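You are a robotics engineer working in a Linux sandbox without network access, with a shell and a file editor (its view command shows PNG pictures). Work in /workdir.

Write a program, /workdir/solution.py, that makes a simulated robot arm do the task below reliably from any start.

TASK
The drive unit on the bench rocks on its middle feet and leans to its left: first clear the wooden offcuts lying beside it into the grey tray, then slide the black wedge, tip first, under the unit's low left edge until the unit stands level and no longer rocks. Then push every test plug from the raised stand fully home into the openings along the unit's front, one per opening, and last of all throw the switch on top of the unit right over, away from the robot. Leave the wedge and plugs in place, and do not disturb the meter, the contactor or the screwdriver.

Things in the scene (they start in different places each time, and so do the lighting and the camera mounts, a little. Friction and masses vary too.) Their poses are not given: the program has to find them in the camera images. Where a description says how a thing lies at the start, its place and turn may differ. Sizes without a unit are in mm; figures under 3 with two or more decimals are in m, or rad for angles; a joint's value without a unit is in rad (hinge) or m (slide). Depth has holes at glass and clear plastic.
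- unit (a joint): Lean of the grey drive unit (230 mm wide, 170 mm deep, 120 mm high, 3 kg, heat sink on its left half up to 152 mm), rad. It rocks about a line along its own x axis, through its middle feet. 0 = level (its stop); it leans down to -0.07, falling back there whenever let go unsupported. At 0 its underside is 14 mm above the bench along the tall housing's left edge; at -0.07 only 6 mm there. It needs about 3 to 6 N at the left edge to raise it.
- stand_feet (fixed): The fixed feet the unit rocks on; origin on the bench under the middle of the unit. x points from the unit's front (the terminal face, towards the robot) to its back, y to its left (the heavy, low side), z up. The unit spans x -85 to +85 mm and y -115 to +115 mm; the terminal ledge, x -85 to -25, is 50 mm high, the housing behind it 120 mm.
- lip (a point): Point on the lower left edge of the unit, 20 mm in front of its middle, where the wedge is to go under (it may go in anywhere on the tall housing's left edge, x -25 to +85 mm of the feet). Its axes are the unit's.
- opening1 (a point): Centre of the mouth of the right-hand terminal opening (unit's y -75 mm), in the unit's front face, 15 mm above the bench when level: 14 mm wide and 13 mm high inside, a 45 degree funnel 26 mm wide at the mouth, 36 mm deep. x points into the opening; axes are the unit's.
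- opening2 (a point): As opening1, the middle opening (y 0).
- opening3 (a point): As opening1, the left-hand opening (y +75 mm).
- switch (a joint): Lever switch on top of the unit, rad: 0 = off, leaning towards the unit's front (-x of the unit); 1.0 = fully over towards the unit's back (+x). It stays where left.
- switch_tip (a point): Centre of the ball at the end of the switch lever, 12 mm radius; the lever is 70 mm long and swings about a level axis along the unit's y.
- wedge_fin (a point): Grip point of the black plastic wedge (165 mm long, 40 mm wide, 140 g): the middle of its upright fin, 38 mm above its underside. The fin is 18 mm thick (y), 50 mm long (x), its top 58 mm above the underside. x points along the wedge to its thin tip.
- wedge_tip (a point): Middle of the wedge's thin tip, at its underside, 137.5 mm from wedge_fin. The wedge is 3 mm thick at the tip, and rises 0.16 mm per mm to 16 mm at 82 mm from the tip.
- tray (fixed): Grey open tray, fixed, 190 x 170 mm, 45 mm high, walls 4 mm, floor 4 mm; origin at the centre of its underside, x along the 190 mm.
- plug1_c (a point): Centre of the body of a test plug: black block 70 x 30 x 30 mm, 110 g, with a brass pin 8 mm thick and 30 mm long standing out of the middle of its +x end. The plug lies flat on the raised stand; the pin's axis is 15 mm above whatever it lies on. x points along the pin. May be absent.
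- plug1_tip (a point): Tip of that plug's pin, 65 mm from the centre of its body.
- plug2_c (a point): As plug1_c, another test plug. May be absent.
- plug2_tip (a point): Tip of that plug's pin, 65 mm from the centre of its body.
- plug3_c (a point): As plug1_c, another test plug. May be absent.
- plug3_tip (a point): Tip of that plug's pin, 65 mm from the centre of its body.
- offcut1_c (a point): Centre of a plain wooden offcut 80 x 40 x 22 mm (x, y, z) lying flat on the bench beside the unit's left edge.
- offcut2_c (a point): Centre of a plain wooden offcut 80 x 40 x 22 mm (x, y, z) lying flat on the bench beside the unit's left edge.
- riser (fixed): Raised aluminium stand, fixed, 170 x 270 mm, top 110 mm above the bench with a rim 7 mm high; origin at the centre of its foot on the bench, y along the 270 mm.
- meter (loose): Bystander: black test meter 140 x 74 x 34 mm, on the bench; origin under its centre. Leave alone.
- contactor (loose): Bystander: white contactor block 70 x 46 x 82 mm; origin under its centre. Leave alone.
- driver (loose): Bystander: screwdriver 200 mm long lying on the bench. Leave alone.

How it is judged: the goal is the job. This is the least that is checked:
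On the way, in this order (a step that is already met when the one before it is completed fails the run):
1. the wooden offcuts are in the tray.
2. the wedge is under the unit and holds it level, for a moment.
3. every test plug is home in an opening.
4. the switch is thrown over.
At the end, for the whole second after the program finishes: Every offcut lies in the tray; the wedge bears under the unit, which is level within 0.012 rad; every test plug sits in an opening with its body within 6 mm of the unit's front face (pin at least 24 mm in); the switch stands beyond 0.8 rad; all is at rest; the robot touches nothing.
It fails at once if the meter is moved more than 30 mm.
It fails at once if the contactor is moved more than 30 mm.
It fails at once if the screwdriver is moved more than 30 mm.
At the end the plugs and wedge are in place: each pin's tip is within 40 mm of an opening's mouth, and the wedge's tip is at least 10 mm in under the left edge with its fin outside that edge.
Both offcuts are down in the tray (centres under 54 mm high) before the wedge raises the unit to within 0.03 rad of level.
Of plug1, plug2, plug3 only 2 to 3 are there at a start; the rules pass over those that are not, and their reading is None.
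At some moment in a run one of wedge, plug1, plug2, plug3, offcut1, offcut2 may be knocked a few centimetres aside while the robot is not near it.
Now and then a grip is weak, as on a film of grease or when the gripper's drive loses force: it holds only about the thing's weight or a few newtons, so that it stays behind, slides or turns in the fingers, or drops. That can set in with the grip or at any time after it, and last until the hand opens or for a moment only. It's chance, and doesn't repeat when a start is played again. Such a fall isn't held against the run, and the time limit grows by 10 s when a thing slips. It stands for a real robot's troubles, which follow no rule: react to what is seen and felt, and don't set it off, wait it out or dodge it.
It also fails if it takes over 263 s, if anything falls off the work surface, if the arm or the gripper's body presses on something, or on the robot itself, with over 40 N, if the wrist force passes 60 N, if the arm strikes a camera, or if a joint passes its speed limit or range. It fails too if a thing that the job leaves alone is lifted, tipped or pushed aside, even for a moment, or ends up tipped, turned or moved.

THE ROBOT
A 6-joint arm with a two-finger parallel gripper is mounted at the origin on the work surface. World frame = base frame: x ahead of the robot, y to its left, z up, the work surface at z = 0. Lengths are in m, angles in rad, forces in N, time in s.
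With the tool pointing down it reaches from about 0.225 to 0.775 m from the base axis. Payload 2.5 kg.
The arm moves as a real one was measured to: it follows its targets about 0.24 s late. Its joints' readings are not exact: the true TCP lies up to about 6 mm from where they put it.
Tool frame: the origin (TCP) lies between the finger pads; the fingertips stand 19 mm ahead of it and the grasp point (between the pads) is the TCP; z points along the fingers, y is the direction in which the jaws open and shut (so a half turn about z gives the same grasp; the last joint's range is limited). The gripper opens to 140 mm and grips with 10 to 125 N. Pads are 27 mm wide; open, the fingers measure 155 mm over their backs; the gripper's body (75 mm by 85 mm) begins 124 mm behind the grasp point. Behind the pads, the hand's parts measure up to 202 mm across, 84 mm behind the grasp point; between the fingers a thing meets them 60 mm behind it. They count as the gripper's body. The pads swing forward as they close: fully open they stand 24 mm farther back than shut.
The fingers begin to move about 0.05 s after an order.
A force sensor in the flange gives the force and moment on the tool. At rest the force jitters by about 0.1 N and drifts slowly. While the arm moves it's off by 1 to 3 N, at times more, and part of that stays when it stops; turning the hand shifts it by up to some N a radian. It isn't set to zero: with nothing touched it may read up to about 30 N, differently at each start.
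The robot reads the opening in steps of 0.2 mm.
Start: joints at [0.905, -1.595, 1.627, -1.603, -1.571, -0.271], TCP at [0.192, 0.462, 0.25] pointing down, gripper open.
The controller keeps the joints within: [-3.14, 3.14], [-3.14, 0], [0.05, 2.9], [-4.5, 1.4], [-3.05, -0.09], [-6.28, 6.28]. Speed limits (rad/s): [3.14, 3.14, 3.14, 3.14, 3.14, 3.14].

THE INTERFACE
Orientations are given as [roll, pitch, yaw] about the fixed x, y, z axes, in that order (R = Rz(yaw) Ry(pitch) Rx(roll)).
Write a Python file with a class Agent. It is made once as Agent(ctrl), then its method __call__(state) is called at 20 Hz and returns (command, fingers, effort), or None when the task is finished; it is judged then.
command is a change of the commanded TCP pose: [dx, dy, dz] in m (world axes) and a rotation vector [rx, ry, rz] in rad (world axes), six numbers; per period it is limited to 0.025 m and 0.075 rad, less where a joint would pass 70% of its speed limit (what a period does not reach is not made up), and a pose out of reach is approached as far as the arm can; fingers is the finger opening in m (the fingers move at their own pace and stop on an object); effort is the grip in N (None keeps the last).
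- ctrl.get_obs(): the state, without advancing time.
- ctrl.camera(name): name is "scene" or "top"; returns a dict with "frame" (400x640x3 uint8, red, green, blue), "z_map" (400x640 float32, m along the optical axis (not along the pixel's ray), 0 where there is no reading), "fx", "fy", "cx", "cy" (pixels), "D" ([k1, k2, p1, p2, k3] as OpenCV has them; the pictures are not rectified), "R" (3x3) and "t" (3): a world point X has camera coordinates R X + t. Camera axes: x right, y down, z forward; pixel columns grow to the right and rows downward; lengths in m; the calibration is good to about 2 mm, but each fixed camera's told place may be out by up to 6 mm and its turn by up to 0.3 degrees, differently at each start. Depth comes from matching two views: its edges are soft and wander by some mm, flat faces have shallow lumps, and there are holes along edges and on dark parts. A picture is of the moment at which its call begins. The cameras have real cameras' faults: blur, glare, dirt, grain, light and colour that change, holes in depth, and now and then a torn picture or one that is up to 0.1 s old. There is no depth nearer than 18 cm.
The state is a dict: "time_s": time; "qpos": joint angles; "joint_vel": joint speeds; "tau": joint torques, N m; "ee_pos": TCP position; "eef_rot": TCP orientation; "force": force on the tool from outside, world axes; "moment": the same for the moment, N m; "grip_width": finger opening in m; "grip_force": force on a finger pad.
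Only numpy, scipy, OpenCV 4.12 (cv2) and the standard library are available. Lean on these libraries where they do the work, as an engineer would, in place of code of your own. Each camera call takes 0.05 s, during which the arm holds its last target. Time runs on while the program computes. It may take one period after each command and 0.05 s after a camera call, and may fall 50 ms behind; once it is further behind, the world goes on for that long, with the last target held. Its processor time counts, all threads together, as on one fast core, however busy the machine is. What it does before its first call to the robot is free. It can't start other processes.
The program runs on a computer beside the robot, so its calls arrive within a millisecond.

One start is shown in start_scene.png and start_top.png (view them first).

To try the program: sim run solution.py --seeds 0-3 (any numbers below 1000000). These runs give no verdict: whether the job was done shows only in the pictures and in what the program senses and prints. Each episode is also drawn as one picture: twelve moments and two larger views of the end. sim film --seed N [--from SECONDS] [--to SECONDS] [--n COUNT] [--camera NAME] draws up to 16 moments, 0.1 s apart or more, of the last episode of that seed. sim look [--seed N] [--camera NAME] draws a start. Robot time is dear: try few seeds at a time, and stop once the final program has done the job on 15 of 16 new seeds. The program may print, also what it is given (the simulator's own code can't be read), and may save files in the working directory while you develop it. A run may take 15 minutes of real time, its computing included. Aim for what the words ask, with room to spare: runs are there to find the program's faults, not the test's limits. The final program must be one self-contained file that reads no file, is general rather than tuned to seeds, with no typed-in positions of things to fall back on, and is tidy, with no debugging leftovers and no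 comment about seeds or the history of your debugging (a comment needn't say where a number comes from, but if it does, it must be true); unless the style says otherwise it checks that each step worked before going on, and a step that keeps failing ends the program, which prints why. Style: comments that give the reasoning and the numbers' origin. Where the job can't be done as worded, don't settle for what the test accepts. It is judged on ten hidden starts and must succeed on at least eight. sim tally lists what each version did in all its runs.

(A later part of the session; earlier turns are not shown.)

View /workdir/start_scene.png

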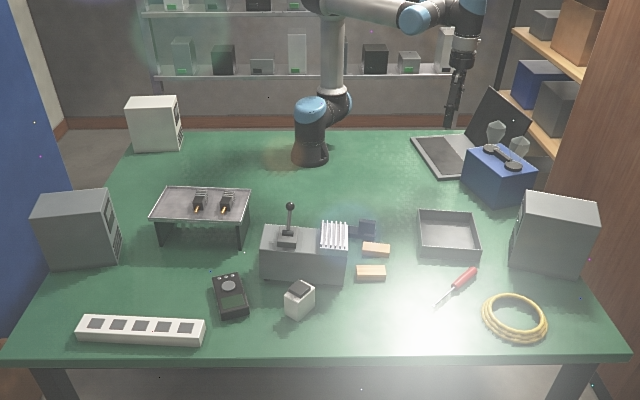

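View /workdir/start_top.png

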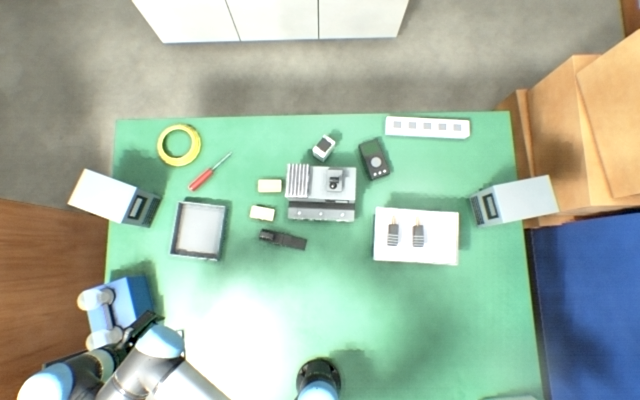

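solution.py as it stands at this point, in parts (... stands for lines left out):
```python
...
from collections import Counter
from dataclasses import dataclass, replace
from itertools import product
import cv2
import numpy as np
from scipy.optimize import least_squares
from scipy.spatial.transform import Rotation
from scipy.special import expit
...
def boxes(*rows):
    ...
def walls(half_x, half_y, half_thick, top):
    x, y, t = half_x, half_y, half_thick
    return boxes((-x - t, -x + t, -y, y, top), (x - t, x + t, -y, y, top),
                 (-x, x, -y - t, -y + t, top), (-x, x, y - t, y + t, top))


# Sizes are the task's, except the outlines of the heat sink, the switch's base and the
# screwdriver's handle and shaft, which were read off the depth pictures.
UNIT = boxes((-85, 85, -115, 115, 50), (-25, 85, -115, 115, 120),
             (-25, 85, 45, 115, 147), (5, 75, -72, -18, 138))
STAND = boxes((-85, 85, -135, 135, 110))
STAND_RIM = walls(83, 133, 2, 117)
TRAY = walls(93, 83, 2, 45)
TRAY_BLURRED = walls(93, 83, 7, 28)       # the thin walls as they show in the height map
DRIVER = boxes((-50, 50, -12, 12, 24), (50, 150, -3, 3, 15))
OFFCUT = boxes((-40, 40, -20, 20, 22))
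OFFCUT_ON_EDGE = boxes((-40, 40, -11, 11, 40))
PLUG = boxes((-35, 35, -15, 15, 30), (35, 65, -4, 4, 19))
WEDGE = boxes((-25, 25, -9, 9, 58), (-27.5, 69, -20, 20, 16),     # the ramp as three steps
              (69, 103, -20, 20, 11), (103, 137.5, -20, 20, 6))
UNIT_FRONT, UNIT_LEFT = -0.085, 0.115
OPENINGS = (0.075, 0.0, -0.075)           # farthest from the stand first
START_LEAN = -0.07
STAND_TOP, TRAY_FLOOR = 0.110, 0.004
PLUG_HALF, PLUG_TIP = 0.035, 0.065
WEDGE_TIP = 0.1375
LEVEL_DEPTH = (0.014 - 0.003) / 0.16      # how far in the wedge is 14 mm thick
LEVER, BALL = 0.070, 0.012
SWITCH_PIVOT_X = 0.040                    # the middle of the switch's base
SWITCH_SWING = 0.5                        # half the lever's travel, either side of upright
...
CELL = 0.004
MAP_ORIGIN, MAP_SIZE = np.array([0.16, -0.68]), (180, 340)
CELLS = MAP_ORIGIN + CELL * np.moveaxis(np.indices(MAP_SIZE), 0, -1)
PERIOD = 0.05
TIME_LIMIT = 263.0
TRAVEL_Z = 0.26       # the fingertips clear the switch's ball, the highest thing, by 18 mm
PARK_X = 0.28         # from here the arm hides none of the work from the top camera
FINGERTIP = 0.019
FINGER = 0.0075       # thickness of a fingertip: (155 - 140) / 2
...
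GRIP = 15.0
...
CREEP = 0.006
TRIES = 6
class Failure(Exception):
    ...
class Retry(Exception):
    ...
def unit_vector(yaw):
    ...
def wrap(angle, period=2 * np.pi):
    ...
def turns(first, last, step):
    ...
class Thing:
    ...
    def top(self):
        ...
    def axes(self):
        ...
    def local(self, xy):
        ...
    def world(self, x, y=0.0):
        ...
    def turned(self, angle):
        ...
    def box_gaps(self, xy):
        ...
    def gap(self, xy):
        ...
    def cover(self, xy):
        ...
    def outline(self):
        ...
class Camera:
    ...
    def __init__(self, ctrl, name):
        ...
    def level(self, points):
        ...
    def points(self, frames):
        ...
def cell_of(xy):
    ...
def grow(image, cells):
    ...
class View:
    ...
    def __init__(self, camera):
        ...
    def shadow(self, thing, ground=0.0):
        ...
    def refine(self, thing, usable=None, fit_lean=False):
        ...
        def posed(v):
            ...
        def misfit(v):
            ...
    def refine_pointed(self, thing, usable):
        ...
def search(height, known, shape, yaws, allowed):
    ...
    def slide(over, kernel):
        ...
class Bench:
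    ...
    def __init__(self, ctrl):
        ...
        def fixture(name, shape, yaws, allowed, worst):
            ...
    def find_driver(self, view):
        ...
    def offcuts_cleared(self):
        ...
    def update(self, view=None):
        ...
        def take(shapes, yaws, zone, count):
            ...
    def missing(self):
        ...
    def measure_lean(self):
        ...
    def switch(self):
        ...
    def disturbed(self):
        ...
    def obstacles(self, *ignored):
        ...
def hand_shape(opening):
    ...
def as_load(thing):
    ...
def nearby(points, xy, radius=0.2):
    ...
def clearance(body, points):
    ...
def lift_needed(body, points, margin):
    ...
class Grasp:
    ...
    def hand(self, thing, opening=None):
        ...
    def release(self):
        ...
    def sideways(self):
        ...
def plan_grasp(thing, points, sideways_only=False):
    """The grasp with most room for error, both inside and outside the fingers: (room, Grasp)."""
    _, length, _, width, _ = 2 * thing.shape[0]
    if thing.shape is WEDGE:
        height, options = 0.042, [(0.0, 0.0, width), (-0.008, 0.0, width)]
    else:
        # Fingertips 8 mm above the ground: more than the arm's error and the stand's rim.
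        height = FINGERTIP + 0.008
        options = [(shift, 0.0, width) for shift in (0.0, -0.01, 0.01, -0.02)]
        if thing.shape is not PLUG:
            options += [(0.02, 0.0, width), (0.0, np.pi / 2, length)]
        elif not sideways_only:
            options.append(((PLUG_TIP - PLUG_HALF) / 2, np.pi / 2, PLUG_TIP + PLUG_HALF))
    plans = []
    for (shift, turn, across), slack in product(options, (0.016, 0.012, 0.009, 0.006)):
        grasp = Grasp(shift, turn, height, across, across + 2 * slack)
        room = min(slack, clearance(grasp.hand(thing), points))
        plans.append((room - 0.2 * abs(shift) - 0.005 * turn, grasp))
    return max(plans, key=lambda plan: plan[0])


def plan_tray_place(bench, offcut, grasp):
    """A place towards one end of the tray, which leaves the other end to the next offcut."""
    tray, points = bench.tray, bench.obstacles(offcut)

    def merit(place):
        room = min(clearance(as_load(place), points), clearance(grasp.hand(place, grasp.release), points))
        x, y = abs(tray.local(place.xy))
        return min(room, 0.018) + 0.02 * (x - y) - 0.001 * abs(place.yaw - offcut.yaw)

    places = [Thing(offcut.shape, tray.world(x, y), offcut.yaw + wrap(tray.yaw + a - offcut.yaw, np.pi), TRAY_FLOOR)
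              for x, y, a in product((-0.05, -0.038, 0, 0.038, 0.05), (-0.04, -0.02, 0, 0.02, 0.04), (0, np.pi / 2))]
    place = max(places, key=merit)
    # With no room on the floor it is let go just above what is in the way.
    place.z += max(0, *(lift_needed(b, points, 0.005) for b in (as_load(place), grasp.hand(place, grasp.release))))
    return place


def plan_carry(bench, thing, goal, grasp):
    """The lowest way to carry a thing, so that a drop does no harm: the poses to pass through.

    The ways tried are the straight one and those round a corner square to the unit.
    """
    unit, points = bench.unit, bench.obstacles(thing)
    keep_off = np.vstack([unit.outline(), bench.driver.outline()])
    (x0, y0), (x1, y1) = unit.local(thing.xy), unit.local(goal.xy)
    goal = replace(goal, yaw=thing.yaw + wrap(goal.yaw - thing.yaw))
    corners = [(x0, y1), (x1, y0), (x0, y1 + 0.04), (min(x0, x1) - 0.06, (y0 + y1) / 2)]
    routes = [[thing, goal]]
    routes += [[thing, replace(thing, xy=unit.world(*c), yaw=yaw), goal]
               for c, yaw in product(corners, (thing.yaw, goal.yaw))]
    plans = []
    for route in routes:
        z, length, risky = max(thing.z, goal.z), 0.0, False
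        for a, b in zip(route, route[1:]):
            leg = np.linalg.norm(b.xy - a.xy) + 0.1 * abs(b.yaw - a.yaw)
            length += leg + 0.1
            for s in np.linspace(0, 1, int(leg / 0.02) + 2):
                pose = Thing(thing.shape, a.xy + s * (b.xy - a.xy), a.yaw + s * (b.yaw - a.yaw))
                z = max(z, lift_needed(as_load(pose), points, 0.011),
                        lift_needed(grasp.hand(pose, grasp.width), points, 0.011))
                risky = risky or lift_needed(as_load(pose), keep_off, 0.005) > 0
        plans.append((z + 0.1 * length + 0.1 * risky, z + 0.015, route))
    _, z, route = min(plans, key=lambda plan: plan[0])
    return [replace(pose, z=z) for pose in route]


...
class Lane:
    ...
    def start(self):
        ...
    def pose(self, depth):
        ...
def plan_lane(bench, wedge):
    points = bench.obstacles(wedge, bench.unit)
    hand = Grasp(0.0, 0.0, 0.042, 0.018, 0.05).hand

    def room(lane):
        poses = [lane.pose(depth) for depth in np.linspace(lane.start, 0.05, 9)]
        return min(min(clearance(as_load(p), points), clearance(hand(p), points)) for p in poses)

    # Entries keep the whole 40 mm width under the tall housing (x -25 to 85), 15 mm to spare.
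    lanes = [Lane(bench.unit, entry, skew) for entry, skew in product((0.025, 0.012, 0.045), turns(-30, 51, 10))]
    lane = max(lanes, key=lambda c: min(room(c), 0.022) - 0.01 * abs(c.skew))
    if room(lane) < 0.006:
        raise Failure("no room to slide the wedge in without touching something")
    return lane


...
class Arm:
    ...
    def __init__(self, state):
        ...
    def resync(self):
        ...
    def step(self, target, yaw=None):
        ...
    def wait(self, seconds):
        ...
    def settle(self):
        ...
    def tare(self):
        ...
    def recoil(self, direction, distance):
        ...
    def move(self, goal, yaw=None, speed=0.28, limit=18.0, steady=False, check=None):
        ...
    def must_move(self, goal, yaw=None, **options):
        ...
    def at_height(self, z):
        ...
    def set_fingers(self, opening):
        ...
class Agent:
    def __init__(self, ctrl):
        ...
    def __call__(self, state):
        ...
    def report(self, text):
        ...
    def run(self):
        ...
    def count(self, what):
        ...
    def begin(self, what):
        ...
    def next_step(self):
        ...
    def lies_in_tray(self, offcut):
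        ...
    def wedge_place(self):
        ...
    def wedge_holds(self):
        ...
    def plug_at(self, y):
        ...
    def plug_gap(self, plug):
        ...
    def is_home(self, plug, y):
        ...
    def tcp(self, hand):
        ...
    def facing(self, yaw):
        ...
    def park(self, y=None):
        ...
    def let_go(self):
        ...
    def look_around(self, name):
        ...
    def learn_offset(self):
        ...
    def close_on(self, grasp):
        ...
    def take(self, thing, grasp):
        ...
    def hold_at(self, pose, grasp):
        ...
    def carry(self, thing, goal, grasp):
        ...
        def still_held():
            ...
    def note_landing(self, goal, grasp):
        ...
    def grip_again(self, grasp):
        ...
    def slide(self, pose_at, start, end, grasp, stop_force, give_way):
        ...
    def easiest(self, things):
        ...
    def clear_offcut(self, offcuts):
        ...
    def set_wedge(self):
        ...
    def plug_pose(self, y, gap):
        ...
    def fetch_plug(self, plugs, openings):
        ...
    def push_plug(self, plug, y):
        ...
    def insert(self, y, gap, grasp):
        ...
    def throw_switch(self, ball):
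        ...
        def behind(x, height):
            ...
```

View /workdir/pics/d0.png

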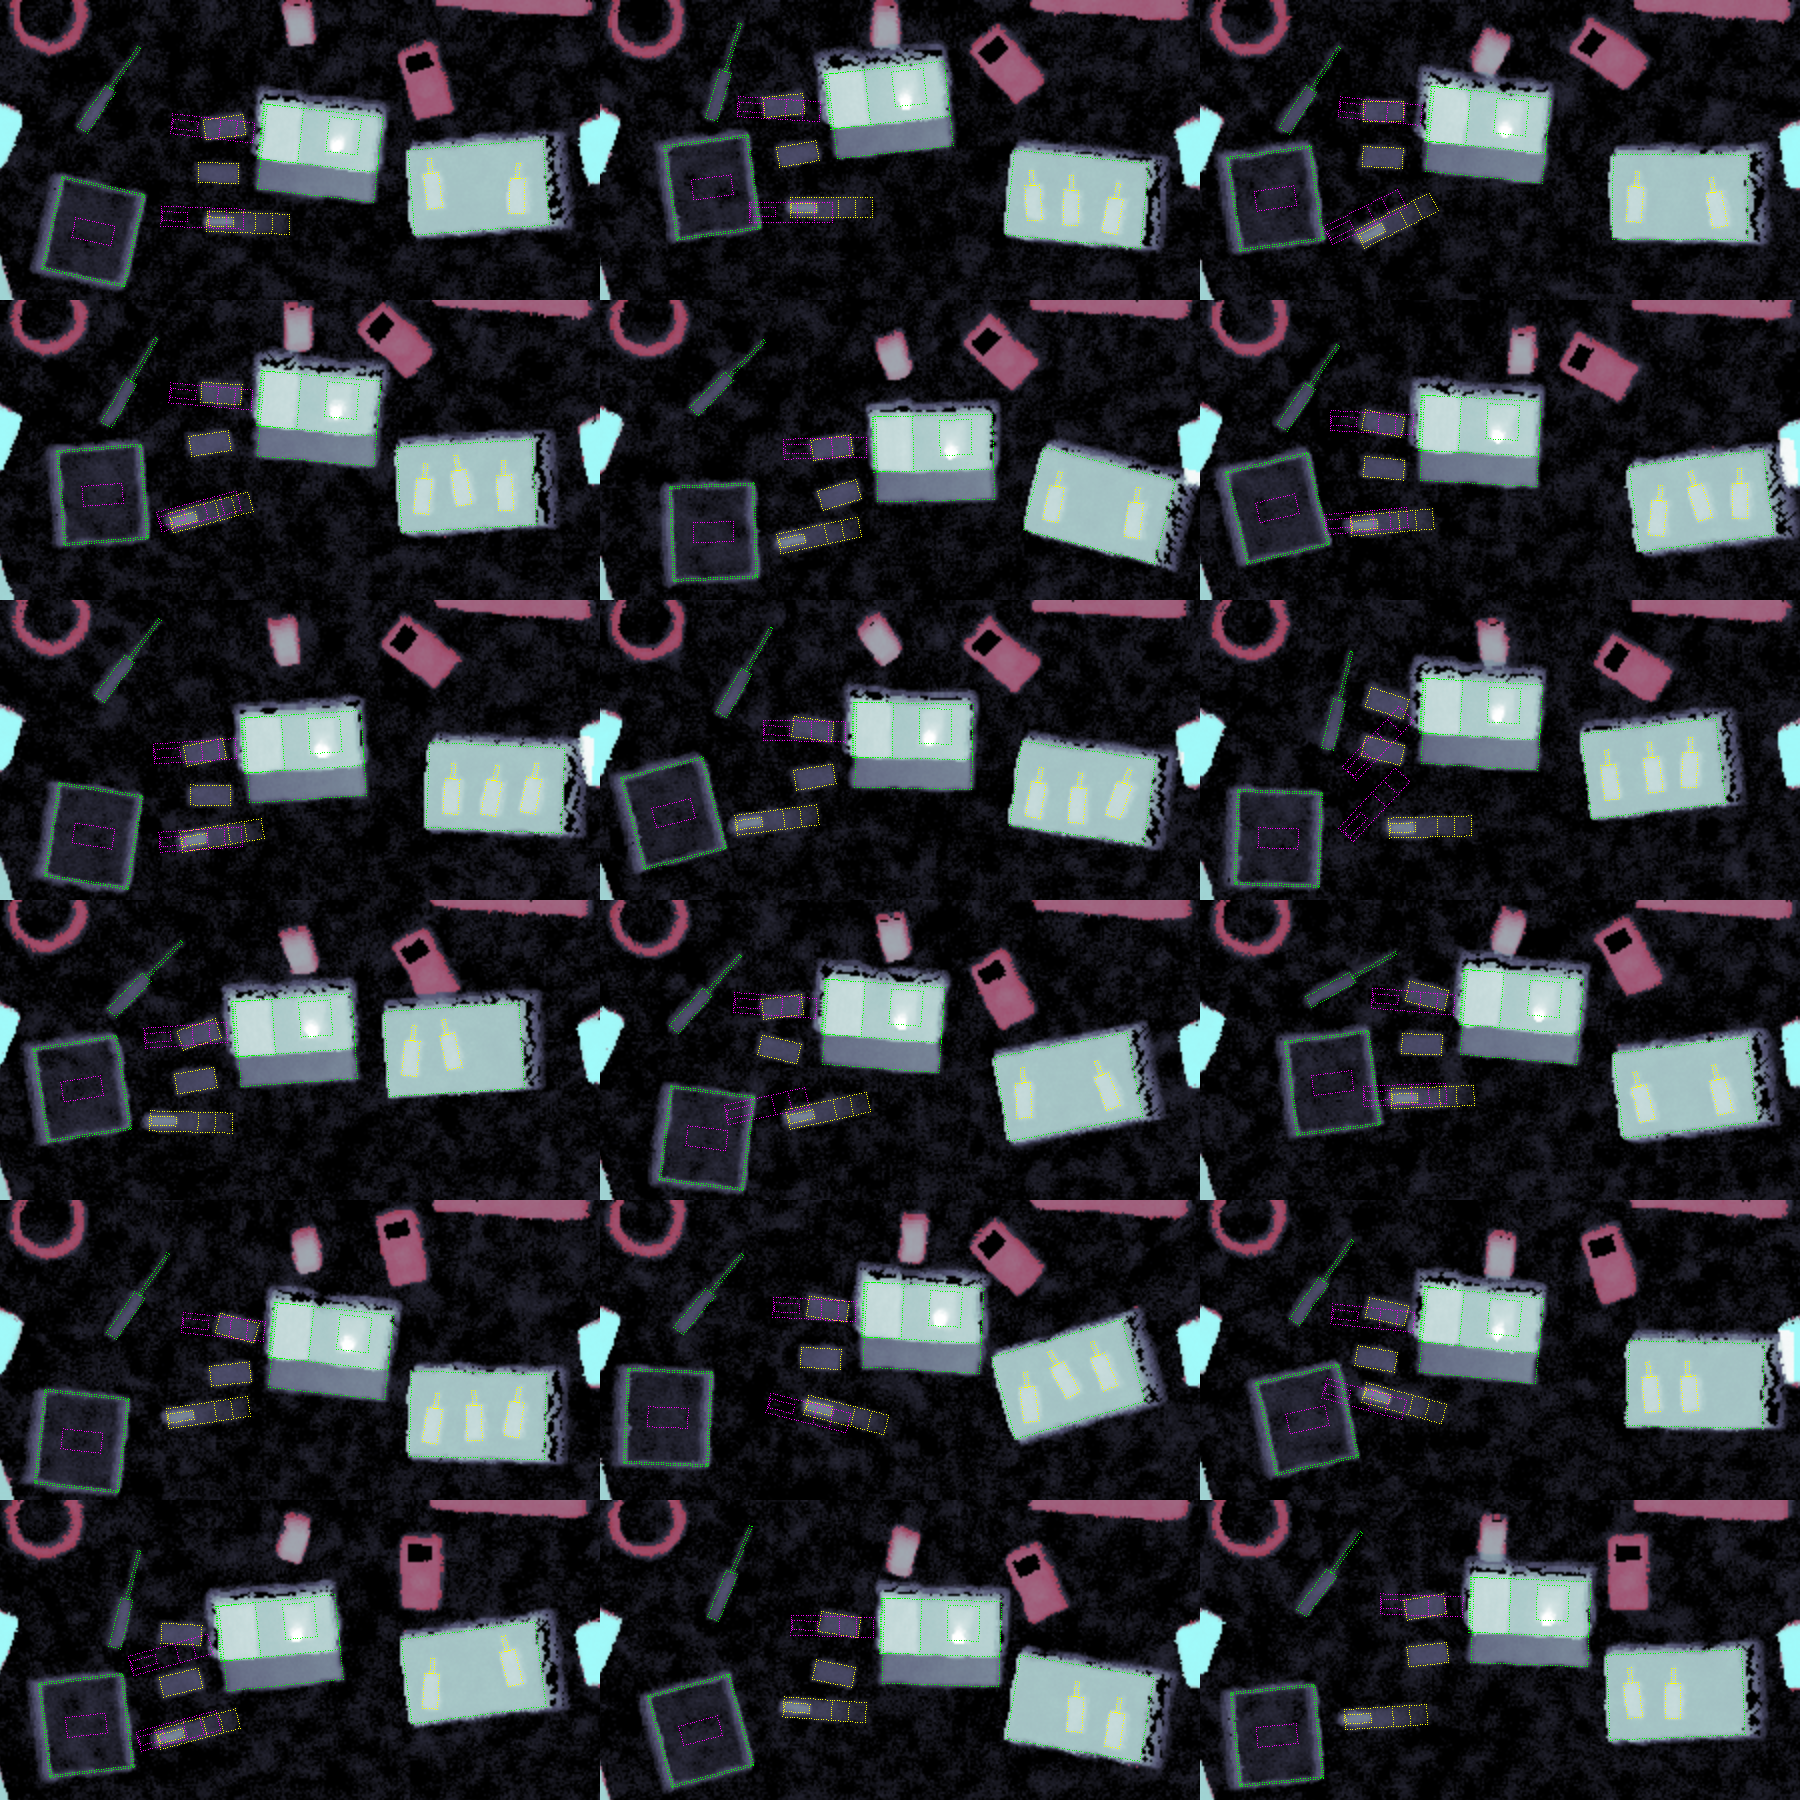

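```bash
cd /workdir; python3 - <<'E'
s=open('solution.py').read()
def R(a,b):
    global s
    assert s.count(a)==1,a
    s=s.replace(a,b)
R("return min(room, 0.018) + 0.02 * (x - y) - 0.001","return min(room, 0.016) + 0.15 * min(x, 0.035) - 0.02 * y - 0.001")
R("(-0.05, -0.038, 0, 0.038, 0.05)","(-0.05, -0.035, 0, 0.035, 0.05)")
R("""        # Fingertips 8 mm above the ground: more than the arm's error and the stand's rim.
        height = FINGERTIP + 0.008""","""        # The fingertips stay above the ground by more than the arm's error, and for a plug
        # by more than the stand's rim as well.
        height = FINGERTIP + (0.0105 if thing.shape is PLUG else 0.008)""")
R("(min(x0, x1) - 0.06, (y0 + y1) / 2)]","(min(x0, x1) - 0.06, (y0 + y1) / 2),\n               unit.local(goal.world(-0.06))]")
R("""    points = bench.obstacles(wedge, bench.unit)
""","""    # Only the tall housing stands clear of the bench; the ledge is in the way like anything else.
    points = np.vstack([bench.obstacles(wedge, bench.unit), replace(bench.unit, shape=LEDGE).outline()])
""")
R("STAND = boxes","LEDGE = boxes((-85, -25, -115, 115, 50))\nSTAND = boxes")
R("    # Entries keep the whole 40 mm width under the tall housing (x -25 to 85), 15 mm to spare.\n","")
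R("product((0.025, 0.012, 0.045)","product((0.025, 0.012, 0.038, 0.05)")
open('solution.py','w').write(s)
E
cat > patch.py <<'E'


import pickle as _pk, os as _os, time as _tm
_A=Agent
class Agent(_A):
    def __init__(s,ctrl):
        s.L=[];s.V=[];s.dir=None;s.shots=[]
        class P:
            def camera(_,n):
                c=ctrl.camera(n)
                if n=='top': s.shots=(s.shots+[c['frame']])[-5:]
                return c
        super().__init__(P())
    def __call__(s,st):
        if s.dir is None:
            s.dir='runs/%d_%d'%(_tm.time()*1000%1e9,_os.getpid());_os.makedirs(s.dir);print(s.dir);s.lv=None;s.n=0
        r=super().__call__(st)
        s.L.append(np.r_[st['time_s'],s.arm.target,st['ee_pos'],st['force'],st['grip_width'],st['grip_force'],st['moment'],s.arm.yaw])
        b=s.bench
        if b is not None and b.view is not s.lv:
            s.lv=b.view;s.n+=1
            d=lambda t:(t.shape,t.xy,t.yaw,t.z,t.lean)
            _pk.dump(dict(t=st['time_s'],img=np.float32(b.view.image),h=b.view.height,rgb=s.shots,eye=b.top.centre,rays=np.float32(b.top.rays),fixed=[d(t) for t in(b.unit,b.stand,b.tray,b.driver)],loose=[d(t) for t in b.wedges+b.offcuts+b.plugs],un=b.unexplained),open(s.dir+'/v%02d.pkl'%s.n,'wb'))
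        if r is None or len(s.L)%20==0 or np.linalg.norm(st['force']-s.L[0][7:10])>30: np.save(s.dir+'/log.npy',np.array(s.L))
        return r
E
cat > go.sh <<'E'
cat solution.py patch.py > dev.py; sim run dev.py --seeds $1
E
OMP_NUM_THREADS=1 python3 t3.py | cut -c1-130; sh go.sh 0
```

```text
0 None 2 False 1.9 0.42 0.20 0.23 [16. 16. 16. 16. 16.] lane 0.025 0.00 room 0.096 3 0.015 0.060 0.13 [ 0.015 -0.028  0.209]
1 None 3 False 1.9 0.48 0.20 0.27 [16. 16. 16. 16. 16. 16.] lane 0.038 0.00 room 0.019 3 0.060 0.060 -0.04 [ 0.004 -0.029  0.206]
2 None 2 False 1.8 0.42 0.19 0.27 [16. 16. 16. 16. 16.] lane 0.025 0.00 room 0.040 3 0.060 0.060 -0.00 [ 0.006 -0.032  0.205]
3 None 3 False 1.9 0.47 0.24 0.27 [16. 16. 16. 16. 16. 16.] lane 0.025 0.00 room 0.050 3 0.015 0.060 0.07 [ 0.011 -0.028  0.21 ]
4 None 2 False 1.9 0.42 0.20 0.25 [ 9.266 16.    16.    16.    16.   ] lane 0.025 0.00 room 0.061 2 0.015 0.073 0.00 [ 0.007 -0.02
5 None 3 False 1.9 0.47 0.22 0.25 [16. 16. 16. 16. 16. 16.] lane 0.025 0.00 room 0.036 3 0.060 0.060 0.00 [ 0.007 -0.031  0.206]
6 None 3 False 1.8 0.46 0.22 0.24 [15.271 16.    16.    16.    16.    16.   ] lane 0.025 0.00 room 0.056 3 0.015 0.060 -0.03 [ 0.0
7 None 3 False 2.0 0.44 0.22 0.24 [12. 16. 16. 16. 16. 16.] lane 0.025 0.00 room 0.050 2 0.015 0.073 0.05 [ 0.01  -0.027  0.208]
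8 None 3 False 1.8 0.43 0.22 0.25 [16.    16.    16.    16.    14.737 16.   ] lane 0.038 0.87 room 0.019 3 0.162 0.060 0.11 [ 0.01
9 None 2 False 1.7 0.39 0.18 0.22 [15.081 16.    16.    16.    16.   ] lane 0.025 0.00 room 0.040 2 0.015 0.060 0.10 [ 0.013 -0.02
10 None 2 False 1.7 0.36 0.20 0.26 [14.721 15.599 16.    16.    16.   ] lane 0.025 0.00 room 0.028 3 0.060 0.060 -0.06 [ 0.003 -0.
11 None 2 False 1.7 0.37 0.18 0.24 [16. 16. 16. 16. 16.] lane 0.038 0.17 room 0.028 3 0.060 0.073 -0.08 [ 0.001 -0.031  0.203]
12 None 3 False 1.7 0.41 0.24 0.22 [16.  9. 16. 16. 16. 16.] lane 0.025 0.00 room 0.066 2 0.015 0.073 0.08 [ 0.011 -0.028  0.21 ]
13 None 3 False 1.7 0.44 0.23 0.23 [16. 16. 16. 16. 16. 16.] lane 0.025 0.00 room 0.073 3 0.015 0.060 0.09 [ 0.012 -0.028  0.21 ]
14 None 2 False 1.6 0.34 0.18 0.22 [16.    10.814 16.    16.    16.   ] lane 0.025 0.17 room 0.025 3 0.060 0.073 -0.05 [ 0.003 -0.
15 None 2 False 1.6 0.35 0.19 0.20 [16. 16. 16. 16. 16.] lane 0.050 0.52 room 0.026 3 0.060 0.060 0.01 [ 0.007 -0.032  0.206]
16 None 2 False 1.5 0.35 0.18 0.20 [11.879 16.    16.    16.    16.   ] lane 0.025 0.00 room 0.084 2 0.015 0.073 0.00 [ 0.006 -0.0
17 None 2 False 1.6 0.34 0.21 0.22 [16. 16. 16. 16. 16.] lane 0.025 0.00 room 0.074 2 0.015 0.073 -0.06 [ 0.003 -0.03   0.205]
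18 None 2 False 1.5 0.35 0.18 0.21 [16. 16. 16. 16. 16.] lane 0.025 0.35 room 0.030 3 0.060 0.060 0.01 [ 0.007 -0.033  0.207]
19 None 2 False 1.6 0.36 0.20 0.25 [16. 16. 16. 16. 16.] lane 0.025 0.00 room 0.047 3 0.015 0.060 0.07 [ 0.011 -0.028  0.207]
20 None 3 False 1.7 0.42 0.22 0.21 [16.    13.298 16.    16.    16.    16.   ] lane 0.025 0.00 room 0.051 2 0.015 0.060 -0.06 [ 0.
21 None 3 False 1.7 0.40 0.24 0.22 [16. 16. 16. 16. 16. 16.] lane 0.025 0.00 room 0.075 2 0.015 0.060 0.10 [ 0.013 -0.029  0.21 ]
22 None 2 False 1.7 0.39 0.22 0.22 [16. 16. 16. 16. 16.] lane 0.025 0.00 room 0.087 2 0.015 0.073 0.10 [ 0.012 -0.027  0.208]
23 None 2 False 1.7 0.36 0.21 0.24 [16. 16. 16. 16. 16.] lane 0.025 0.00 room 0.027 2 0.015 0.060 0.10 [ 0.013 -0.031  0.207]
24 None 3 False 1.7 0.44 0.19 0.22 [14.    14.455 16.    16.    16.    16.   ] lane 0.025 0.00 room 0.036 3 0.015 0.060 0.04 [ 0.0
25 None 2 False 1.7 0.37 0.23 0.23 [16. 16. 16. 16. 16.] lane 0.025 0.00 room 0.076 3 0.015 0.060 -0.07 [ 0.002 -0.03   0.205]
26 None 2 False 1.7 0.36 0.19 0.23 [14.281 16.    16.    16.    16.   ] lane 0.025 0.00 room 0.059 3 0.015 0.073 0.11 [ 0.013 -0.0
27 None 3 False 1.7 0.43 0.20 0.26 [16.    12.805 16.    16.    16.    16.   ] lane 0.038 -0.17 room 0.032 3 0.060 0.060 0.02 [ 0.
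28 None 2 False 1.8 0.38 0.21 0.25 [15.883 16.    16.    16.    16.   ] lane 0.025 0.00 room 0.048 3 0.015 0.060 0.00 [ 0.007 -0.0
29 None 3 False 1.8 0.42 0.18 0.25 [16. 16. 16. 16. 16. 16.] lane 0.025 0.00 room 0.026 3 0.060 0.060 -0.08 [ 0.002 -0.028  0.207]
30 None 3 False 1.8 0.45 0.21 0.24 [16. 16. 16. 16. 16. 16.] lane 0.025 0.00 room 0.066 2 0.015 0.060 0.11 [ 0.013 -0.035  0.208]
31 None 3 False 1.7 0.44 0.22 0.24 [16. 16. 16. 16. 16. 16.] lane 0.025 0.00 room 0.021 3 0.015 0.073 0.16 [ 0.016 -0.028  0.211]
32 None 3 False 1.8 0.45 0.24 0.23 [16. 16. 16. 16. 16. 16.] lane 0.025 0.00 room 0.061 2 0.015 0.073 -0.06 [ 0.003 -0.029  0.204]
33 None 2 False 1.8 0.38 0.20 0.24 [15.344 16.    16.    16.    16.   ] lane 0.025 0.00 room 0.021 3 0.060 0.073 -0.03 [ 0.005 -0.
seed 0: ran (145.73 s, 8.48 s of it while the program computed)
  peaks (forces smoothed over 0.04 s; joint_speed as a share of its limit): {'wrist_N': 18.9, 'joint_speed': 0.38}
  printed:
    runs/224752221_24970
       2.0 s  put an offcut in the tray
      18.4 s  hand-eye offset [-0.2 -0.8] mm
      18.4 s  put an offcut in the tray
      33.1 s  hand-eye offset [-9.8  1.3] mm
      33.1 s  wedge 67 mm in, lean -0.069 rad
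      33.1 s  set the wedge
      51.7 s  stopped 2.9 mm short of the expected place
      55.1 s  wedge 64 mm in, lean -0.001 rad
      55.1 s  fetch a plug for the opening at y 75
      70.7 s  hand-eye offset [-10.3  -1.3] mm
      70.7 s  wedge 66 mm in, lean 0.000 rad
      70.7 s  plug at y 75: 49.0 mm from the face
      70.7 s  push home the plug at y 75
      80.8 s  stopped 21.1 mm short of the expected place
      83.7 s  wedge 65 mm in, lean -0.000 rad
      83.7 s  plug at y 75: 23.2 mm from the face
      83.7 s  push home the plug at y 75
      95.6 s  stopped -4.9 mm short of the expected place
      98.5 s  wedge 67 mm in, lean -0.002 rad
      98.5 s  plug at y 75: -0.6 mm from the face
      98.5 s  fetch a plug for the opening at y 0
     114.7 s  stopped 24.4 mm short of the expected place
     117.5 s  wedge 65 mm in, lean -0.000 rad
     117.5 s  plug at y 75: 0.1 mm from the face
     117.5 s  plug at y 0: 22.9 mm from the face
     117.5 s  push home the plug at y 0
     128.2 s  stopped 1.1 mm short of the expected place
     131.1 s  wedge 66 mm in, lean -0.002 rad
     131.1 s  plug at y 75: -0.4 mm from the face
     131.1 s  plug at y 0: 3.5 mm from the face
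     131.1 s  switch at 0.15 rad
     131.1 s  throw the switch
     143.4 s  wedge 65 mm in, lean -0.001 rad
     143.4 s  plug at y 75: -0.8 mm from the face
     143.4 s  plug at y 0: 3.3 mm from the face
     143.4 s  switch at 0.88 rad
     143.4 s  done: offcuts in the tray, unit level, plugs home, switch over
seed 0 drawn, picture: /workdir/pics/film_37_0.png
1 run
```

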